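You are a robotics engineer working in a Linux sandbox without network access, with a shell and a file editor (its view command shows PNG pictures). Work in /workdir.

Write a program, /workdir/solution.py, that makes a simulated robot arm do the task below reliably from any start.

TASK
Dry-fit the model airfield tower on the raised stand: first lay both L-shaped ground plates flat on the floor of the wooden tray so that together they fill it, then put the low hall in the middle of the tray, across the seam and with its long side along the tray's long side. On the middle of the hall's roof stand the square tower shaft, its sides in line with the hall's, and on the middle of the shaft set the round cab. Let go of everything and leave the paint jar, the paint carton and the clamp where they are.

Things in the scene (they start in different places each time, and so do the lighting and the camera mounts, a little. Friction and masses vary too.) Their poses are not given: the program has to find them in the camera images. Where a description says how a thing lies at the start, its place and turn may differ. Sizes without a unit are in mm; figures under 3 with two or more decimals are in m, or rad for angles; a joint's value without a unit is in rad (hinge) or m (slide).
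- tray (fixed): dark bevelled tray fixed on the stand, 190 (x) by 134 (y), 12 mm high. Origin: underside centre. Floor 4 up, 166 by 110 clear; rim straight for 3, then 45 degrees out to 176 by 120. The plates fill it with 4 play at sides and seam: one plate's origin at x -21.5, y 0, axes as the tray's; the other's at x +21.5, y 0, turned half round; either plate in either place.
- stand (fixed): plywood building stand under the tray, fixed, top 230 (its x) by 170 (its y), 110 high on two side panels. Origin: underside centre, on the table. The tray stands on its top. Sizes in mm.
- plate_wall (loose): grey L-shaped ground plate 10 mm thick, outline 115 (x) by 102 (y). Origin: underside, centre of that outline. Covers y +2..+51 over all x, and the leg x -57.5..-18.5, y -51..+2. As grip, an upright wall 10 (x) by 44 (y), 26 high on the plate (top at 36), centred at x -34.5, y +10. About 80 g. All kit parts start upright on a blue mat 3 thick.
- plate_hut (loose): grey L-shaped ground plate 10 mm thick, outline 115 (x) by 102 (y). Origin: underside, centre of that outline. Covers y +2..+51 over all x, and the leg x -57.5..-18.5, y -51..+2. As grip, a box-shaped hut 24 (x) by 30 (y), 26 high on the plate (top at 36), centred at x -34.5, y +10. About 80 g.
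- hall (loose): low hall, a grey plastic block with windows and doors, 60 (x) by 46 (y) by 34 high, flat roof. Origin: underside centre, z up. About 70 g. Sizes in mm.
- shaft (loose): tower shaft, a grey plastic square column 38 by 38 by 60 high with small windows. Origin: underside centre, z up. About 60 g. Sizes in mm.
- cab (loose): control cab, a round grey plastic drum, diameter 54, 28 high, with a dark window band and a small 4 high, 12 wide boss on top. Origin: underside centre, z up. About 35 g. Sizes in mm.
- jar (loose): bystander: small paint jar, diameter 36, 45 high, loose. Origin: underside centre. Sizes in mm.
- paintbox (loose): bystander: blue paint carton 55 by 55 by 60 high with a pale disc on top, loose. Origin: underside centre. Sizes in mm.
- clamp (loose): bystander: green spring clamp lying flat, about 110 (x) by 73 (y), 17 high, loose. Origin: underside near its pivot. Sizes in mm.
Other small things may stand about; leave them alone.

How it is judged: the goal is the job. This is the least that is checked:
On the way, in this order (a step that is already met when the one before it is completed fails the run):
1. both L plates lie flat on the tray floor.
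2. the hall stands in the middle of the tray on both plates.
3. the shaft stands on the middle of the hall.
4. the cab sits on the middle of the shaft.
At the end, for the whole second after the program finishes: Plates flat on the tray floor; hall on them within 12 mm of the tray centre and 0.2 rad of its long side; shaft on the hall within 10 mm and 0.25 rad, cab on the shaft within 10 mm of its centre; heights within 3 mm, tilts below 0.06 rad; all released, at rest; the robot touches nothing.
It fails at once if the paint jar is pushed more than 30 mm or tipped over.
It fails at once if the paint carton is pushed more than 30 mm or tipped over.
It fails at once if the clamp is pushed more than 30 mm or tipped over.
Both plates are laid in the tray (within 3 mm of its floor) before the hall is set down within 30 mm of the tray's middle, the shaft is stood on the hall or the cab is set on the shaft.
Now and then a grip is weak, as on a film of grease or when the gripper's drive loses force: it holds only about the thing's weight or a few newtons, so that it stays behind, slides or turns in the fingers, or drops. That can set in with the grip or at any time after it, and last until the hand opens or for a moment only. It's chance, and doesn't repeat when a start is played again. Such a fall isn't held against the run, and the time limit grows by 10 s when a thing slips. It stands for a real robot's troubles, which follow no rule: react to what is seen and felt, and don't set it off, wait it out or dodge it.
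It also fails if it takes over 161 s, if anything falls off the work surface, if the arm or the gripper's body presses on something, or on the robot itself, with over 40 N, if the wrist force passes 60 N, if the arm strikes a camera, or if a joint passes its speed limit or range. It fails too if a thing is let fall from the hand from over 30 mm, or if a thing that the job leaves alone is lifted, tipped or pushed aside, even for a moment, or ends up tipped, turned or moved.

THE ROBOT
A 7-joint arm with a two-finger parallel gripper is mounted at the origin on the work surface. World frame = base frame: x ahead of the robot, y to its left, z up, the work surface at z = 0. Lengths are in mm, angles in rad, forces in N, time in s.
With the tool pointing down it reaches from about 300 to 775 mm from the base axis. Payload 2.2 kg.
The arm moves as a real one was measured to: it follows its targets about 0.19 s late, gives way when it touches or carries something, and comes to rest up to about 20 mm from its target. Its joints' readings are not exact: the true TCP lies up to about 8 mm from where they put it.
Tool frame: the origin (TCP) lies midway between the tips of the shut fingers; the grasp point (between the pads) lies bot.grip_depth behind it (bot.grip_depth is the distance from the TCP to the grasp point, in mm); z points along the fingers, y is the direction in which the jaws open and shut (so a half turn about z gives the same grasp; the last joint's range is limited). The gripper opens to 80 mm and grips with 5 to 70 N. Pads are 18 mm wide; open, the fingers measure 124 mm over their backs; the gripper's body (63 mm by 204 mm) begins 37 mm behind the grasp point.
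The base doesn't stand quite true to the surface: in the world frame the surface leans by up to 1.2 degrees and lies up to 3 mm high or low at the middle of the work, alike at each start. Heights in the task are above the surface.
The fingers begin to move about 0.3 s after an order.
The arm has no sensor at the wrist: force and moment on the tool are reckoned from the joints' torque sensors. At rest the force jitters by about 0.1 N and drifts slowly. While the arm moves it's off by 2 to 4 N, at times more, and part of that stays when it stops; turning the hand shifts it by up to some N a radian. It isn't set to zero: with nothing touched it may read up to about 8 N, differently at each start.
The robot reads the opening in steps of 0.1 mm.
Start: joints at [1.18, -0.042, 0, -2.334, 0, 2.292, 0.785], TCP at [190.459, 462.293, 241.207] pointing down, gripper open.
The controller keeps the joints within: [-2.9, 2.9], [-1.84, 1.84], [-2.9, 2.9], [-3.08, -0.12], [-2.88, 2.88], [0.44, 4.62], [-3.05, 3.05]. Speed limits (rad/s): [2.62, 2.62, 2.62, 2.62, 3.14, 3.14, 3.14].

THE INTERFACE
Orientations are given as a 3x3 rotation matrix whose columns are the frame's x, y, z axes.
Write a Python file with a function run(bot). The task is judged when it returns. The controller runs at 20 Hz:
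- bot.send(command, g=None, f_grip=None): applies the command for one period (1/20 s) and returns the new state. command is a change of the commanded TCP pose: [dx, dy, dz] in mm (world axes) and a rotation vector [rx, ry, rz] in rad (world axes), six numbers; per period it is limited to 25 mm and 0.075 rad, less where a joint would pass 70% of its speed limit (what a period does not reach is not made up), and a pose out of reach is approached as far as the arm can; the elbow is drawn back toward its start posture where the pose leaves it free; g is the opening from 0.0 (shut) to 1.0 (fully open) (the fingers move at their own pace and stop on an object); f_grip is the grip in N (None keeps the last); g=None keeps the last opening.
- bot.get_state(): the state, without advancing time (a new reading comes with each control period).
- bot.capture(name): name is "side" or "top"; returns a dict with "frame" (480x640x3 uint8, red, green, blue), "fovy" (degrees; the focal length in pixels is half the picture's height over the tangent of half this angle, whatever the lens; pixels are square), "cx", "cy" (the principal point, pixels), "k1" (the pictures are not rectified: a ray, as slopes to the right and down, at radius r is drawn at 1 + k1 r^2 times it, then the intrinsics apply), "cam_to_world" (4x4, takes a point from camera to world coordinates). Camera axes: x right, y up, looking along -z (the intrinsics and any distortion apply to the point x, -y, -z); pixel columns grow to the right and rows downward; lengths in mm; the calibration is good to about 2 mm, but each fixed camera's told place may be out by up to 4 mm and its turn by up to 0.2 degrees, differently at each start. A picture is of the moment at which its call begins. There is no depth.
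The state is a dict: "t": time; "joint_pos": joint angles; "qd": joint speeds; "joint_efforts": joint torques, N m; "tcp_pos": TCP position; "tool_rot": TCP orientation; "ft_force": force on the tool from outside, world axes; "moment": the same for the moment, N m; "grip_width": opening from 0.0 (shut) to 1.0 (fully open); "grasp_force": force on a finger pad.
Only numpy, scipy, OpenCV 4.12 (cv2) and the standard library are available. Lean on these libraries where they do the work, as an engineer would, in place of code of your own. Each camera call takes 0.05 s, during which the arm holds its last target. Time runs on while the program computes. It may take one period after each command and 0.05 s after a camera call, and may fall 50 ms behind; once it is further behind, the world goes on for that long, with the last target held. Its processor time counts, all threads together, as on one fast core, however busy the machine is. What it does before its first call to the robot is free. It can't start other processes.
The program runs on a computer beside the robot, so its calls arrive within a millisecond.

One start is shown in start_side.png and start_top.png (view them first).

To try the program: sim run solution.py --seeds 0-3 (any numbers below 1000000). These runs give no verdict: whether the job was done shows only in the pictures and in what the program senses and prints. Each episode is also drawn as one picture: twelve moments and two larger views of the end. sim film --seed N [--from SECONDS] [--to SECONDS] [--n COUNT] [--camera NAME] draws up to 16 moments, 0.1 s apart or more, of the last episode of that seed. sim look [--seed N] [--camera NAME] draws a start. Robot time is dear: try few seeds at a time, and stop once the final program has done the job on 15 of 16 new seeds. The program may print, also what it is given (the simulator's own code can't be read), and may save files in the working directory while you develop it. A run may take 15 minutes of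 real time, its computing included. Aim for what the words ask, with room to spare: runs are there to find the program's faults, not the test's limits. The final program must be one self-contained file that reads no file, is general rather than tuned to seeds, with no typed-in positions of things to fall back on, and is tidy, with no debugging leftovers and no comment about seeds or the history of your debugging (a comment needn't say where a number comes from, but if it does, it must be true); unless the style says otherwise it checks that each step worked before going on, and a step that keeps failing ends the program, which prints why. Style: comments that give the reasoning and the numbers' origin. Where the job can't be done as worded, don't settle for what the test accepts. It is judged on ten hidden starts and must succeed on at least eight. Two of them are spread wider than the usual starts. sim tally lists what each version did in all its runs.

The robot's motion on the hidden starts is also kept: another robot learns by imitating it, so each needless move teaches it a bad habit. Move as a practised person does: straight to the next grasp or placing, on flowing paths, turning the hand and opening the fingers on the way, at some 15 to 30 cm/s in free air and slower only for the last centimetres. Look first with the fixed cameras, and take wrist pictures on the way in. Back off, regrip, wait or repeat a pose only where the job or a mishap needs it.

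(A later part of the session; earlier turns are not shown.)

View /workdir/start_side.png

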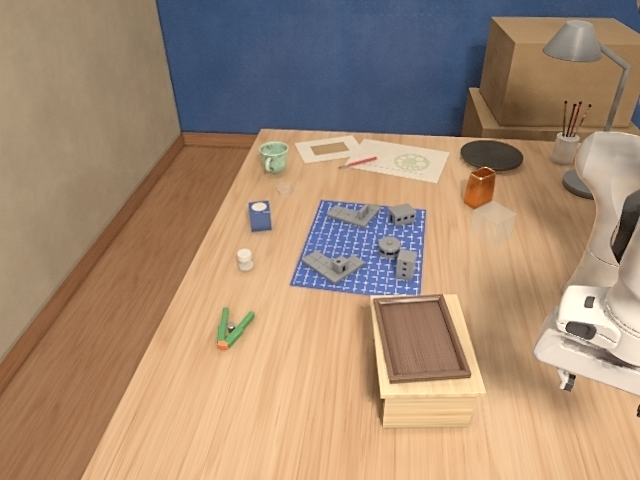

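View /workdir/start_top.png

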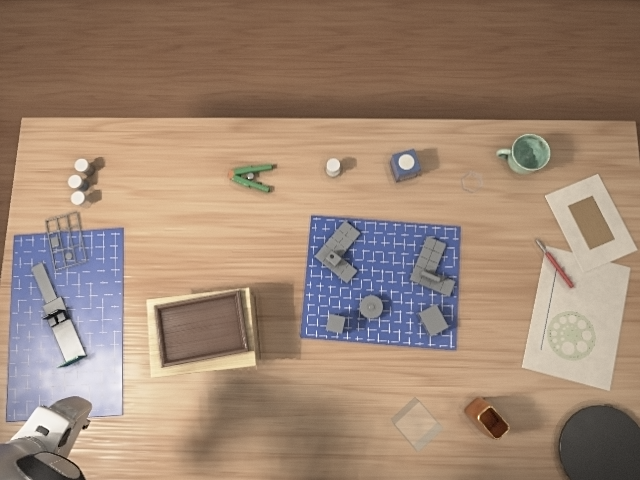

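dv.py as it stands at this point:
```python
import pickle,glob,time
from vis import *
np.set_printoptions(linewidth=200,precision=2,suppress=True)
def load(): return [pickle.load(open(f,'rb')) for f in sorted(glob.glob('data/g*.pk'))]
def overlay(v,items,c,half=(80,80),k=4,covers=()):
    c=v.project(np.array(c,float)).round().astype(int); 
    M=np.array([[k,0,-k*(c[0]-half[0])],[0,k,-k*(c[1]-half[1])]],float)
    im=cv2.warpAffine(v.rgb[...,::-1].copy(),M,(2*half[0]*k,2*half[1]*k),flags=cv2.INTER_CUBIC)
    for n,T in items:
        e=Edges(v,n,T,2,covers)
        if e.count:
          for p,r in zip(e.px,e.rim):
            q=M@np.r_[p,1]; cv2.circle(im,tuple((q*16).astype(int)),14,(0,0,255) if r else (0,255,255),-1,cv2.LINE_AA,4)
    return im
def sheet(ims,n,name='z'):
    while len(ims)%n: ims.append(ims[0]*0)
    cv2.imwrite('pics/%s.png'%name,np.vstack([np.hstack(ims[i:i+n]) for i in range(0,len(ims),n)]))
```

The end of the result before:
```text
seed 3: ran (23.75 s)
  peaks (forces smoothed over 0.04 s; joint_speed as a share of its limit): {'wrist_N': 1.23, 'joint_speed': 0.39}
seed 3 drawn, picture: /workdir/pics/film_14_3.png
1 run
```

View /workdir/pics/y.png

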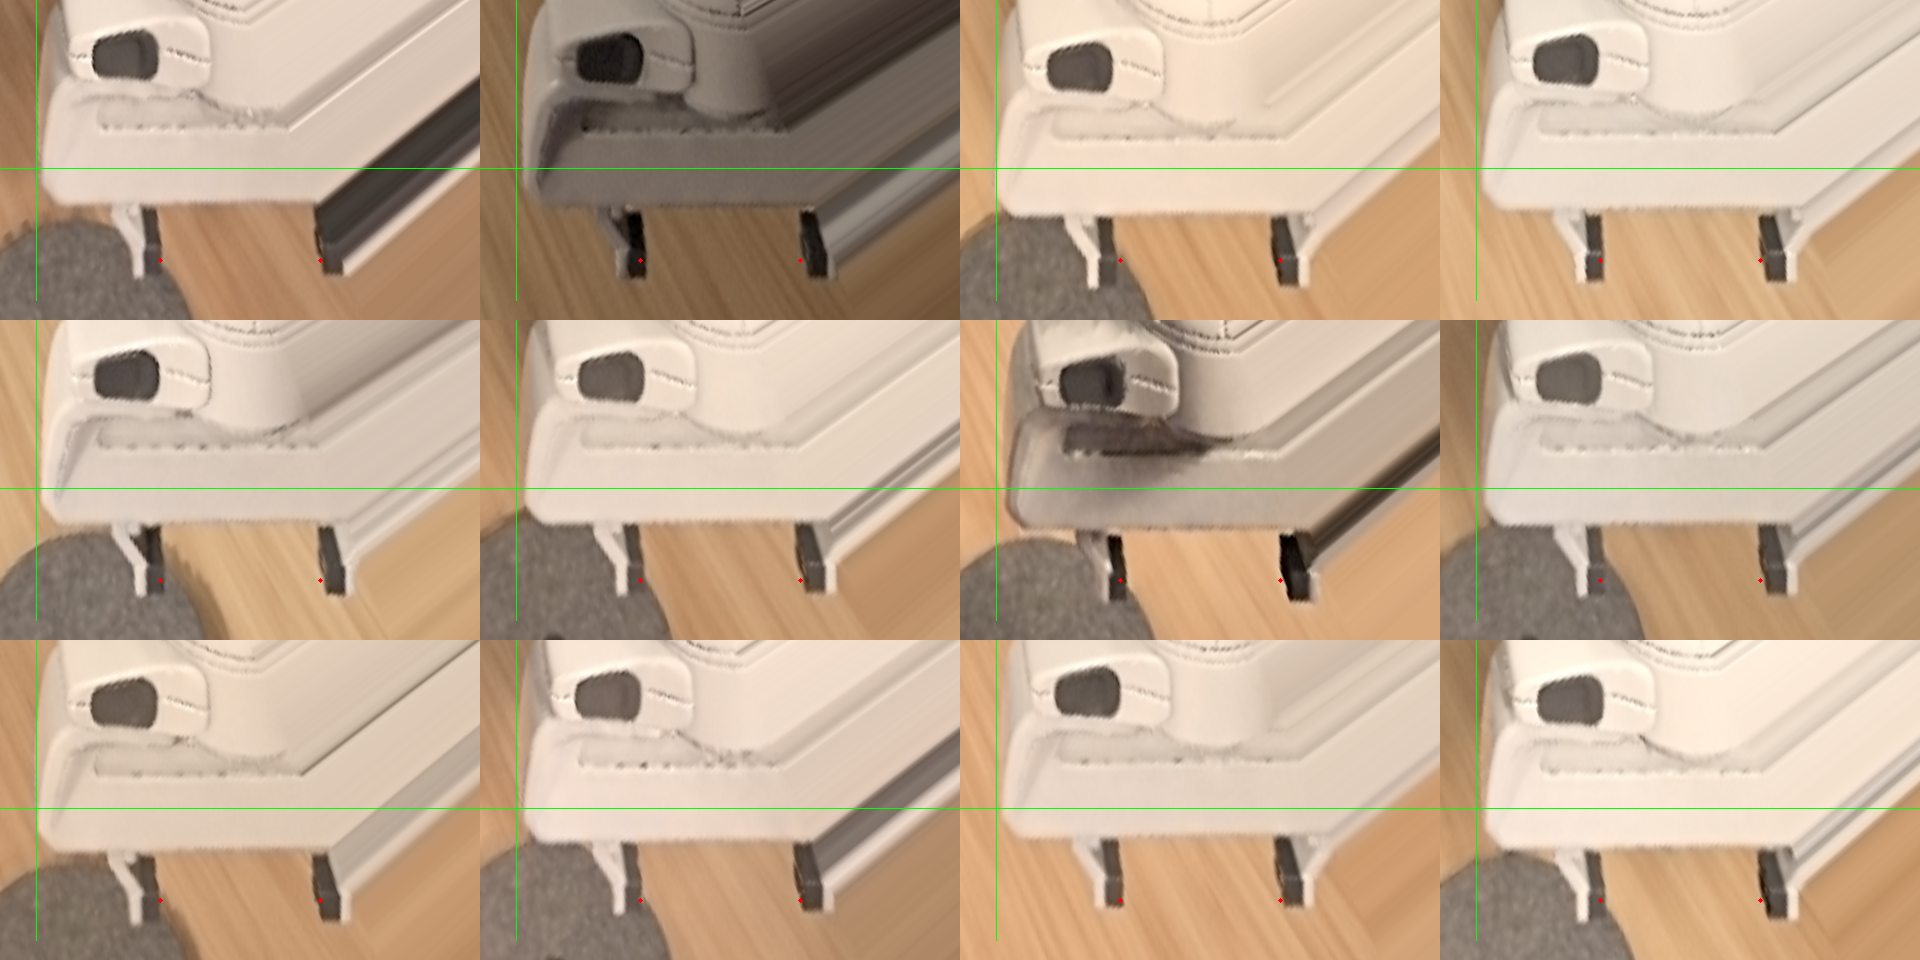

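```bash
cd /workdir; cat >> dv.py <<'E'
DH=[(0,333,0),(0,0,-np.pi/2),(0,316,np.pi/2),(82.5,0,np.pi/2),(-82.5,384,-np.pi/2),(0,0,np.pi/2),(88,0,np.pi/2)]
def fk(q):
    T=np.eye(4);F=[]
    for (a,d,al),t in zip(DH,q):
        T=T@frame(rot_of([al,0,0]),[a,0,0])@pose(0,0,d,t);F.append(T)
    T=T@pose(0,0,219.2,-np.pi/4)
    return T,np.array([np.r_[np.cross(f[:3,2],T[:3,3]-f[:3,3]),f[:3,2]] for f in F]).T
E
cat > p3.py <<'E'
from dv import *
d=pickle.load(open(glob.glob('data/e2*')[0],'rb'));L=d['log']
print(fk(L[100]['joint_pos'])[0]-L[100]['m'])
np.set_printoptions(precision=1)
E=np.array([np.r_[l['cmd'][:3,3]-l['m'][:3,3],vec_of(l['cmd'][:3,:3]@l['m'][:3,:3].T)] for l in L])
for i in range(52,150): print(i,L[i]['ref'][:3],L[i]['m'][:3,3],np.degrees(E[i,3:]),L[i]['qd']*100,L[i]['ft_force'])
J=np.array([fk(l['joint_pos'])[1] for l in L]);V=np.array([l['qd'] for l in L]);A=np.gradient(V,0.05,axis=0)
np.set_printoptions(precision=4)
W=np.r_[1,1,1,200,200,200]
S=np.tanh(V/0.01)
X=np.concatenate([J*V[:,None],J*S[:,None],J*A[:,None],J],2)*W[:,None]
ok=(np.abs(V)>0.01).sum(1)>=3
c=np.linalg.lstsq(X[ok].reshape(-1,28),(E*W)[ok].ravel(),rcond=None)[0];print(c.reshape(4,7));print((X@c-E*W)[ok].std(0),(X@c-E*W).std(0))
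E
python3 p3.py
```

```text
[[-0.  0.  0.  0.]
 [ 0.  0. -0. -0.]
 [-0.  0. -0. -0.]
 [ 0.  0.  0.  0.]]
52 [550. 250. 260.] [549.7 249.6 257.1] [0.3 1.4 0.2] [-7.4  0.   8.6  0.8  0.  -0.3  0.1] [ 1.  -1.9 -1. ]
53 [550. 250. 260.] [549.7 249.9 257.1] [0.2 1.4 0.1] [-7.6  0.   8.4  0.7  0.  -0.1  0. ] [ 1.3 -2.6 -0.6]
54 [550. 250. 260.] [549.7 250.1 257.1] [0.2 1.4 0.1] [-7.9  0.   8.2  0.5 -0.  -0.   0. ] [ 1.7 -2.4 -0.2]
55 [550. 250. 260.] [549.7 250.2 257. ] [0.2 1.4 0.1] [-7.9 -0.1  8.   0.4  0.  -0.1 -0.1] [ 1.8 -2.7 -0.1]
56 [550. 250. 259.] [549.8 250.2 256.9] [0.  1.3 0.2] [-5.3  0.1  4.9  0.2  0.   0.1  0. ] [ 1.9 -2.4 -0.3]
57 [550.  250.  256.1] [549.8 250.2 256.9] [0.  1.3 0.2] [-3.7 -0.1  3.3 -0.1 -0.   0.  -0.1] [ 1.9 -2.6 -0.3]
58 [550.  250.  251.7] [549.8 250.1 256.8] [-0.   1.3  0.2] [-4.2  0.2  4.3  0.1 -0.   0.2 -0.1] [ 2.1 -2.6 -0.1]
59 [550.  250.  245.9] [549.8 250.2 256.5] [-0.   1.3  0.2] [-5.3  1.4  5.6  0.1  0.  -0.  -0.1] [ 2.3 -2.4  0.4]
60 [550.  250.  239.1] [549.6 250.2 255.7] [-0.   1.2  0.2] [-6.3  3.9  6.7 -0.1 -0.1 -0.   0. ] [ 2.1 -2.9  0.8]
61 [550.  250.  231.5] [549.4 250.2 253.9] [0.1 1.  0.2] [-7.   7.6  7.5 -0.  -0.   0.1  0. ] [ 2.1 -2.3  1.4]
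62 [550.  250.  223.4] [549.  250.1 250.9] [0.2 0.8 0.2] [-7.6 11.6  7.9 -0.  -0.   0.   0. ] [ 1.6 -1.4  1.4]
63 [550. 250. 215.] [548.6 249.8 246.7] [0.4 0.4 0.1] [-7.9 16.   8.3 -0.7 -0.1  4.3  0. ] [ 1.2 -2.   2. ]
64 [550.  250.  206.6] [548.5 249.8 241.3] [0.5 0.2 0.1] [-8.  19.8  8.6 -3.9  0.  17.1 -0. ] [ 1.9 -1.5  2.6]
65 [550.  250.  198.5] [548.9 249.8 234.5] [0.6 0.1 0.1] [-8.1 22.9  8.7 -7.6 -0.  27.2  0.1] [ 3.1 -2.   2.5]
66 [550.  250.  190.9] [549.3 249.8 226.6] [0.7 0.1 0.1] [-8.  25.6  8.8 -9.8  0.  33.   0. ] [ 1.2 -0.1  2.8]
67 [550.  250.  184.1] [549.6 249.8 217.9] [0.8 0.  0.1] [ -7.9  27.4   8.8 -10.7   0.   35.8  -0.1] [ 2.1 -0.2  1.8]
68 [550.  250.  178.3] [549.9 249.8 208.7] [1.  0.  0.1] [ -7.7  28.2   8.8 -10.3   0.1  36.    0.1] [ 1.1 -1.7  2.1]
69 [550.  250.  173.9] [550.  249.7 199.7] [ 1.1 -0.   0.1] [-7.4 27.9  8.5 -9.   0.1 34.1 -0. ] [ 0.9 -1.3  0.5]
70 [550. 250. 171.] [550.  249.6 191.1] [ 1.2 -0.1  0.1] [-7.1 26.4  8.2 -7.   0.5 30.6 -0. ] [2.4 1.2 1.5]
71 [550. 250. 170.] [550.1 249.6 183.5] [ 1.2 -0.1  0. ] [-6.9 23.7  7.7 -4.9  0.4 25.5  0. ] [ 2.2 -0.1  0.8]
72 [550. 250. 170.] [550.2 249.6 177. ] [ 1.3 -0.2  0. ] [-6.5 19.9  7.1 -2.5 -0.  19.4  0.1] [ 0.8 -0.   0.5]
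73 [550. 250. 170.] [550.3 249.5 172.1] [ 1.4 -0.2  0. ] [-6.  15.2  6.4 -0.  -0.  12.6  0. ] [ 2.  -0.6  0.6]
74 [550. 250. 170.] [550.4 249.5 168.7] [ 1.4 -0.3  0. ] [-5.6  9.4  5.8 -0.   0.   7.7  0. ] [2.6 0.6 0.6]
75 [550. 250. 170.] [550.4 249.5 166.9] [ 1.4 -0.4  0. ] [-5.3  4.   5.4 -0.1 -0.1  3.4  0. ] [3.  0.4 0.9]
76 [550. 250. 170.] [550.4 249.6 166.3] [ 1.4 -0.4  0. ] [-5.  -0.2  5.   0.   0.   0.3  0.1] [2.3 0.3 1. ]
77 [550. 250. 170.] [550.5 249.6 166.3] [ 1.3 -0.4  0. ] [-4.7  0.4  4.5  0.   0.1  1.9  0. ] [2.  0.3 2.1]
78 [550. 250. 170.] [550.5 249.7 166.3] [ 1.3 -0.4  0.1] [-4.6 -0.1  4.4  0.1  0.1  0.7  0. ] [2.1 0.  1.8]
79 [550. 250. 170.] [550.6 249.7 166.2] [ 1.2 -0.4  0.1] [-4.7  0.   4.6  0.1  0.   0.3 -0.1] [2.2 0.2 1.8]
80 [550. 250. 170.] [550.6 249.7 166.2] [ 1.2 -0.4  0.1] [-4.6  0.   4.6 -0.  -0.   0.6 -0. ] [2.1 0.3 1.9]
81 [550. 250. 170.] [550.6 249.8 166.1] [ 1.1 -0.4  0.1] [-4.5  0.   4.5  0.1  0.1  0.4 -0. ] [2.1 0.2 2. ]
82 [550. 250. 170.] [550.6 249.9 166.1] [ 1.1 -0.4  0.1] [-4.4 -0.   4.5  0.   0.   0.1 -0. ] [ 1.6 -0.1  1.6]
83 [550. 250. 170.] [550.5 250.  166. ] [ 1.  -0.5  0.1] [-4.4 -0.1  4.5 -0.   0.1  0.3  0.1] [ 1.6 -0.3  2. ]
84 [570. 250. 170.] [550.5 250.2 165.9] [ 0.9 -0.5  0.1] [-2.8  0.1  2.8  0.  -0.   0.2 -0. ] [ 1.4 -0.5  2.2]
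85 [570. 250. 170.] [550.6 250.1 166. ] [ 0.9 -0.5  0.1] [-2.7  0.6  1.8  2.  -0.  -0.8 -0. ] [ 0.7 -0.4  1.8]
86 [570. 250. 170.] [552.3 250.  166.8] [ 0.8 -0.4  0.2] [-6.4  5.3  1.4 14.4  0.3  0.3 -0. ] [-0.9  1.   0.2]
87 [570. 250. 170.] [555.8 249.8 168.2] [ 0.7 -0.1  0.3] [-8.7  7.5  2.1 18.1  0.1  0.1 -0.7] [-0.4 -0.   0.3]
88 [570. 250. 170.] [559.4 249.3 169.6] [0.6 0.1 0.5] [-9.3  7.6  2.8 16.2  0.  -0.  -1.7] [ 0.7  0.  -0.4]
89 [570. 250. 170.] [562.3 248.8 170.4] [0.5 0.3 0.6] [-8.8  6.7  3.5 12.4 -0.   0.  -1.7] [0.4 0.7 0.3]
90 [570. 250. 170.] [564.4 248.3 170.6] [0.4 0.4 0.7] [-7.6  5.7  4.   8.4  0.  -0.  -1.1] [0.2 1.  1. ]
91 [570. 250. 170.] [565.6 248.  170.4] [0.4 0.4 0.7] [-6.1  4.5  4.2  5.3 -0.   0.1 -0.2] [-0.1  0.7  0.8]
92 [570. 250. 170.] [566.2 248.  170. ] [0.4 0.4 0.8] [-4.6  3.5  4.3  3.1 -0.1 -0.1 -0. ] [-0.3  0.2  0.6]
93 [570. 250. 170.] [566.5 248.2 169.6] [0.3 0.4 0.8] [-3.5  2.5  4.1  1.8  0.  -0.1  0. ] [-0.4  0.1  0.1]
94 [570. 250. 170.] [566.5 248.5 169.2] [0.3 0.4 0.7] [-2.9  1.8  3.9  1.1  0.  -0.1  0.1] [ 0.7 -0.1  0.2]
95 [570. 250. 170.] [566.4 248.9 169. ] [0.3 0.3 0.7] [-2.5  0.9  3.8  0.7 -0.1  0.  -0. ] [ 1.3 -0.5  0.7]
96 [570. 250. 170.] [566.2 249.2 168.8] [0.2 0.3 0.7] [-2.5  0.3  3.5  0.4  0.1 -0.  -0.1] [ 1.4 -0.6  0.3]
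97 [570. 250. 170.] [566.1 249.6 168.8] [0.2 0.3 0.7] [-2.6  0.   3.4  0.  -0.  -0.1  0. ] [ 1.6 -0.4 -0. ]
98 [570. 250. 170.] [566.1 249.8 168.8] [0.2 0.3 0.7] [-2.7 -0.   3.3  0.3 -0.   0.1  0.1] [ 1.6 -0.1 -0.1]
99 [570. 250. 170.] [566.1 250.  168.8] [0.1 0.3 0.6] [-3.   0.   3.3  0.4  0.1 -0.1  0. ] [ 1.6 -0.1 -0.1]
100 [570. 250. 170.] [566.1 250.1 168.8] [0.1 0.3 0.7] [-3.2 -0.   3.2  0.3  0.  -0.   0. ] [ 1.9 -0.2 -0.2]
101 [570. 250. 170.] [566.1 250.1 168.8] [0.1 0.3 0.7] [-3.1 -0.   3.2  0.3  0.  -0.  -0. ] [ 1.8 -0.4 -0. ]
102 [570. 250. 170.] [566.1 250.1 168.8] [0.  0.2 0.7] [-3.2  0.   3.1  0.1 -0.  -0.  -0. ] [ 2.  -0.5  0.1]
103 [570. 250. 170.] [566.1 250.1 168.8] [0.  0.2 0.7] [-3.2 -0.   3.   0.1 -0.   0.1  0.1] [ 1.9 -0.6 -0.1]
104 [570. 250. 170.] [566.1 250.2 168.8] [-0.   0.2  0.7] [-3.1 -0.   3.   0.1 -0.1  0.1  0.1] [ 2.  -0.6 -0.1]
105 [570. 230. 170.] [566.1 250.2 168.8] [-0.   0.2  0.7] [-2.9 -0.   2.9  0.1 -0.   0.   0. ] [ 2.1 -0.5 -0.1]
106 [570. 230. 170.] [566.2 250.  168.8] [-0.1  0.2  0.7] [-3.7  0.1  1.7  0.1  0.  -0.  -1.4] [ 1.9  0.8 -0.2]
107 [570. 230. 170.] [567.  248.1 168.8] [-0.1  0.2  0.7] [-10.5  -0.   -0.1   0.    0.1   0.  -10.6] [2.  2.  0.5]
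108 [570. 230. 170.] [568.6 244.5 168.8] [-0.1  0.2  0.7] [-14.8   0.1  -0.2  -0.    0.1   0.1 -12.6] [2.6 1.1 0.9]
109 [570. 230. 170.] [570.4 240.2 168.8] [-0.1  0.2  0.8] [-15.1   0.   -0.1   0.1   0.    0.1 -11.9] [3.1 0.1 0.4]
110 [570. 230. 170.] [572.1 236.2 168.8] [-0.1  0.2  0.9] [-12.7   0.   -0.1  -0.    0.    0.   -9.4] [ 2.3 -0.1 -0.2]
111 [570. 230. 170.] [573.4 233.1 168.8] [-0.1  0.2  1. ] [-9.4  0.   0.6  0.1 -0.  -0.  -6.3] [ 2.   0.3 -0.9]
112 [570. 230. 170.] [574.1 231.2 168.8] [-0.1  0.2  1. ] [-6.4  0.   1.8  0.1 -0.1  0.1 -3.1] [ 2.3 -0.  -1.1]
113 [570. 230. 170.] [574.5 230.4 168.8] [-0.1  0.2  1.1] [-3.7  0.   2.8 -0.1 -0.7  0.  -0.2] [ 1.9  0.5 -0.8]
114 [570. 230. 170.] [574.4 230.4 168.7] [-0.1  0.2  1.1] [-1.7  0.   3.2  0.1 -0.8 -0.1 -0. ] [ 2.   0.9 -0.4]
115 [570. 230. 170.] [574.2 231.  168.7] [-0.1  0.2  1. ] [-0.4 -0.1  3.3 -0.1 -0.8  0.2  0.1] [ 2.5  0.6 -0.4]
116 [570. 230. 170.] [573.8 231.8 168.7] [-0.1  0.1  0.9] [ 0.1  0.   3.   0.1 -0.8 -0.1  0.1] [2.4 0.6 0.1]
117 [570. 230. 170.] [573.5 232.6 168.6] [-0.2  0.1  0.8] [-0.1  0.   2.7  0.1 -0.9 -0.   0. ] [ 2.8 -0.2  0.4]
118 [570. 230. 170.] [573.3 233.2 168.6] [-0.2  0.1  0.7] [-0.6 -0.1  2.4 -0.  -1.   0.1 -0. ] [ 2.7 -0.7  0.9]
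119 [570. 230. 170.] [573.1 233.6 168.6] [-0.2  0.1  0.7] [-1.2 -0.1  2.3 -0.1 -1.1  0.1  0. ] [ 3.3 -1.   1.1]
120 [570. 230. 170.] [573.  233.8 168.6] [-0.2  0.1  0.6] [-1.7 -0.1  2.2 -0.1 -1.2 -0.   0. ] [ 3.1 -0.6  0.7]
121 [570. 230. 170.] [573.  233.8 168.6] [-0.2  0.1  0.6] [-2.3 -0.   2.3  0.  -1.1 -0.1 -0.1] [ 3.2 -0.7  0.8]
122 [570. 230. 170.] [573.  233.7 168.5] [-0.2  0.1  0.6] [-2.5 -0.   2.3 -0.  -1.1  0.1 -0. ] [ 3.  -0.7  1.1]
123 [570. 230. 170.] [573.1 233.6 168.5] [-0.2  0.1  0.6] [-2.7 -0.   2.3 -0.  -1.1 -0.   0. ] [ 3.1 -0.4  1.1]
124 [570. 230. 170.] [573.1 233.4 168.5] [-0.2  0.1  0.6] [-2.7  0.   2.2  0.  -1.1 -0.1  0. ] [ 3.  -0.3  1.2]
125 [570. 230. 170.] [573.2 233.3 168.5] [-0.2  0.1  0.6] [-2.4 -0.   2.3  0.1 -1.1  0.1  0.1] [ 3.  -0.   1.6]
126 [570. 230. 190.] [573.2 233.2 168.5] [-0.2  0.1  0.6] [-2.4  0.   2.2  0.  -0.9  0.  -0. ] [3.1 0.2 1.7]
127 [570. 230. 190.] [573.3 233.1 168.5] [-0.2  0.1  0.6] [-1.8 -0.5  1.9 -0.2 -1.3 -0.4  0.1] [3.1 0.2 1.5]
128 [570. 230. 190.] [573.5 233.1 169.5] [-0.2  0.2  0.5] [-1.4 -5.6  1.2  0.2 -2.3  0.   0. ] [2.8 0.1 0.4]
129 [570. 230. 190.] [574.1 233.3 171.8] [-0.3  0.4  0.5] [-1.1 -9.1  1.4  0.1 -1.6 -0.5  0.1] [ 1.7 -0.4 -0.8]
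130 [570. 230. 190.] [574.6 233.6 174.7] [-0.3  0.6  0.5] [ -1.3 -10.3   1.5  -0.   -1.2  -3.2   0. ] [ 0.8 -0.7 -1.2]
131 [570. 230. 190.] [574.9 233.8 177.6] [-0.4  0.8  0.4] [-1.5 -9.5  1.7 -0.  -1.  -4.5  0. ] [ 1.5 -0.2 -1.1]
132 [570. 230. 190.] [575.  233.9 180. ] [-0.5  0.9  0.4] [-1.7 -7.7  1.8 -0.  -0.9 -4.3  0. ] [ 1.1 -0.8 -1.2]
133 [570. 230. 190.] [575.1 234.  181.9] [-0.5  0.9  0.4] [-1.8 -5.4  1.9 -0.  -0.9 -3.1 -0. ] [ 1.2 -1.2 -0.1]
134 [570. 230. 190.] [575.1 234.1 183.1] [-0.6  1.   0.4] [-1.8 -3.2  1.9 -0.1 -0.8 -1.7 -0. ] [ 1.5 -1.6 -0.6]
135 [570. 230. 190.] [575.2 234.1 183.7] [-0.6  1.   0.4] [-1.9 -1.1  1.9  0.  -0.8 -0.5 -0.1] [ 1.3 -2.  -0.5]
136 [570. 230. 190.] [575.2 234.  183.8] [-0.6  1.   0.4] [-1.8  0.3  1.8 -0.  -0.8 -0.2  0. ] [ 1.7 -2.  -0.9]
137 [570. 230. 190.] [575.1 234.  183.7] [-0.6  1.   0.3] [-1.8 -0.1  1.9  0.1 -0.8 -0.3  0. ] [ 1.6 -1.9 -0.7]
138 [570. 230. 190.] [575.1 234.  183.7] [-0.6  1.   0.3] [-1.7  0.   1.7  0.  -0.8 -0.2  0.1] [ 1.9 -2.  -0.9]
139 [570. 230. 190.] [575.1 233.9 183.7] [-0.6  1.   0.3] [-1.7  0.   1.7  0.1 -0.6 -0.1 -0. ] [ 1.7 -1.9 -0.8]
140 [570. 230. 190.] [575.1 233.9 183.7] [-0.6  1.   0.3] [-1.6 -0.1  1.6 -0.  -0.7  0.   0. ] [ 1.5 -2.  -0.9]
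141 [570. 230. 190.] [575.1 233.9 183.7] [-0.6  1.   0.3] [-1.6  0.1  1.6 -0.  -0.6  0.  -0.1] [ 1.5 -2.  -0.8]
142 [570. 230. 190.] [575.1 233.9 183.7] [-0.6  1.   0.3] [-1.5  0.1  1.6  0.  -0.7 -0.1 -0. ] [ 1.4 -1.9 -0.7]
143 [570. 230. 190.] [575.1 233.9 183.7] [-0.6  1.   0.3] [-1.5  0.   1.6  0.1 -0.6  0.  -0. ] [ 1.6 -2.1 -0.9]
144 [570. 230. 190.] [575.1 233.9 183.7] [-0.6  1.   0.3] [-1.5  0.   1.6 -0.  -0.6 -0.   0. ] [ 1.5 -2.  -1. ]
145 [570. 230. 190.] [575.1 233.9 183.7] [-0.6  1.   0.3] [-1.4 -0.1  1.5  0.1 -0.6  0.1  0. ] [ 1.6 -2.1 -0.8]
146 [570. 230. 190.] [575.1 233.9 183.6] [-0.6  0.9  0.3] [-1.3 -0.   1.4  0.1 -0.6  0.1 -0.1] [ 1.7 -2.1 -0.8]
147 [569.7 229.5 190. ] [575.1 233.9 183.6] [-0.6  0.9  0.4] [-1.4 -0.   1.4 -0.1 -0.6  0.  -0. ] [ 1.7 -2.1 -0.7]
148 [568.9 227.9 190.1] [575.1 233.9 183.6] [-0.6  0.9  0.7] [-1.4 -0.   1.4  0.1 -0.8  0.  -0. ] [ 1.7 -2.  -0.8]
149 [567.6 225.5 190.2] [575.1 233.8 183.6] [-0.6  0.9  1.3] [-1.7 -0.   1.5 -0.  -1.5  0.1  0.1] [ 1.7 -2.  -0.9]
[[ 0.1769  0.2585  0.1759  0.2621  0.1828  0.2947  0.1878]
 [ 0.0019  0.0025  0.0014  0.0007  0.0081  0.0092  0.0177]
 [ 0.0186  0.0238  0.0148  0.0191  0.0079  0.0195  0.0128]
 [-0.0033 -0.0097  0.0035 -0.0079  0.0002 -0.0016  0.0007]]
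[3.4416 2.0279 3.3037 1.4896 2.4944 1.2231] [3.5333 2.2569 3.1956 1.4796 2.6923 1.4311]
```

```bash
cd /workdir; cat > p4.py <<'E'
from dv import *
d=pickle.load(open(glob.glob('data/e2*')[0],'rb'))
ims=[]
for tag,s,a,b in d['shots']:
    m=inv(TABLE)@frame(s['tool_rot'],s['tcp_pos']); print(m[:3,3],s['joint_pos'])
    v=View(b); k=7; im=overlay(v,[],apply(m,[0,0,-30]),(65,45),k); c=v.project(apply(m,[0,0,-30])).round()
    def L(a,b,col=(0,0,255)):
        q=((v.project(apply(m,[a,b]))-c+[65,45])*k).astype(int); cv2.line(im,tuple(q[0]),tuple(q[1]),col,1)
    for y in (40,-40):
        r=[[-9,y,0],[9,y,0],[9,y,-17.6],[-9,y,-17.6]]
        for i in range(4): L(r[i],r[i-1])
    r=np.c_[box(40,204),np.full(4,-45.8)]
    for i in range(4): L(r[i],r[i-1],(0,255,0))
    ims.append(im)
sheet(ims,2)
E
python3 p4.py
```

View /workdir/pics/z.png

```text
[545.24 250.73 258.93] [ 0.64  0.22 -0.23 -1.96  0.05  2.19  0.69]
[547.65 250.3  167.94] [ 0.55  0.37 -0.13 -1.99  0.05  2.34  0.69]
[450.41   3.   197.92] [ 0.12 -0.08 -0.12 -2.5   0.    2.4  -0.7 ]
[447.38   1.26 142.04] [ 0.07  0.04 -0.06 -2.55  0.    2.57 -0.7 ]
[ 615.96 -279.35  221.1 ] [-0.27  0.49 -0.18 -1.66  0.11  2.16  0.28]
[ 617.08 -279.26  163.53] [-0.36  0.58 -0.08 -1.66  0.06  2.23  0.31]
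[ 449.99 -251.62  197.32] [-0.32  0.1  -0.18 -2.29  0.02  2.36  1.65]
[645.37 100.47 200.88] [ 0.04  0.45  0.13 -1.78 -0.07  2.24  1.6 ]
```

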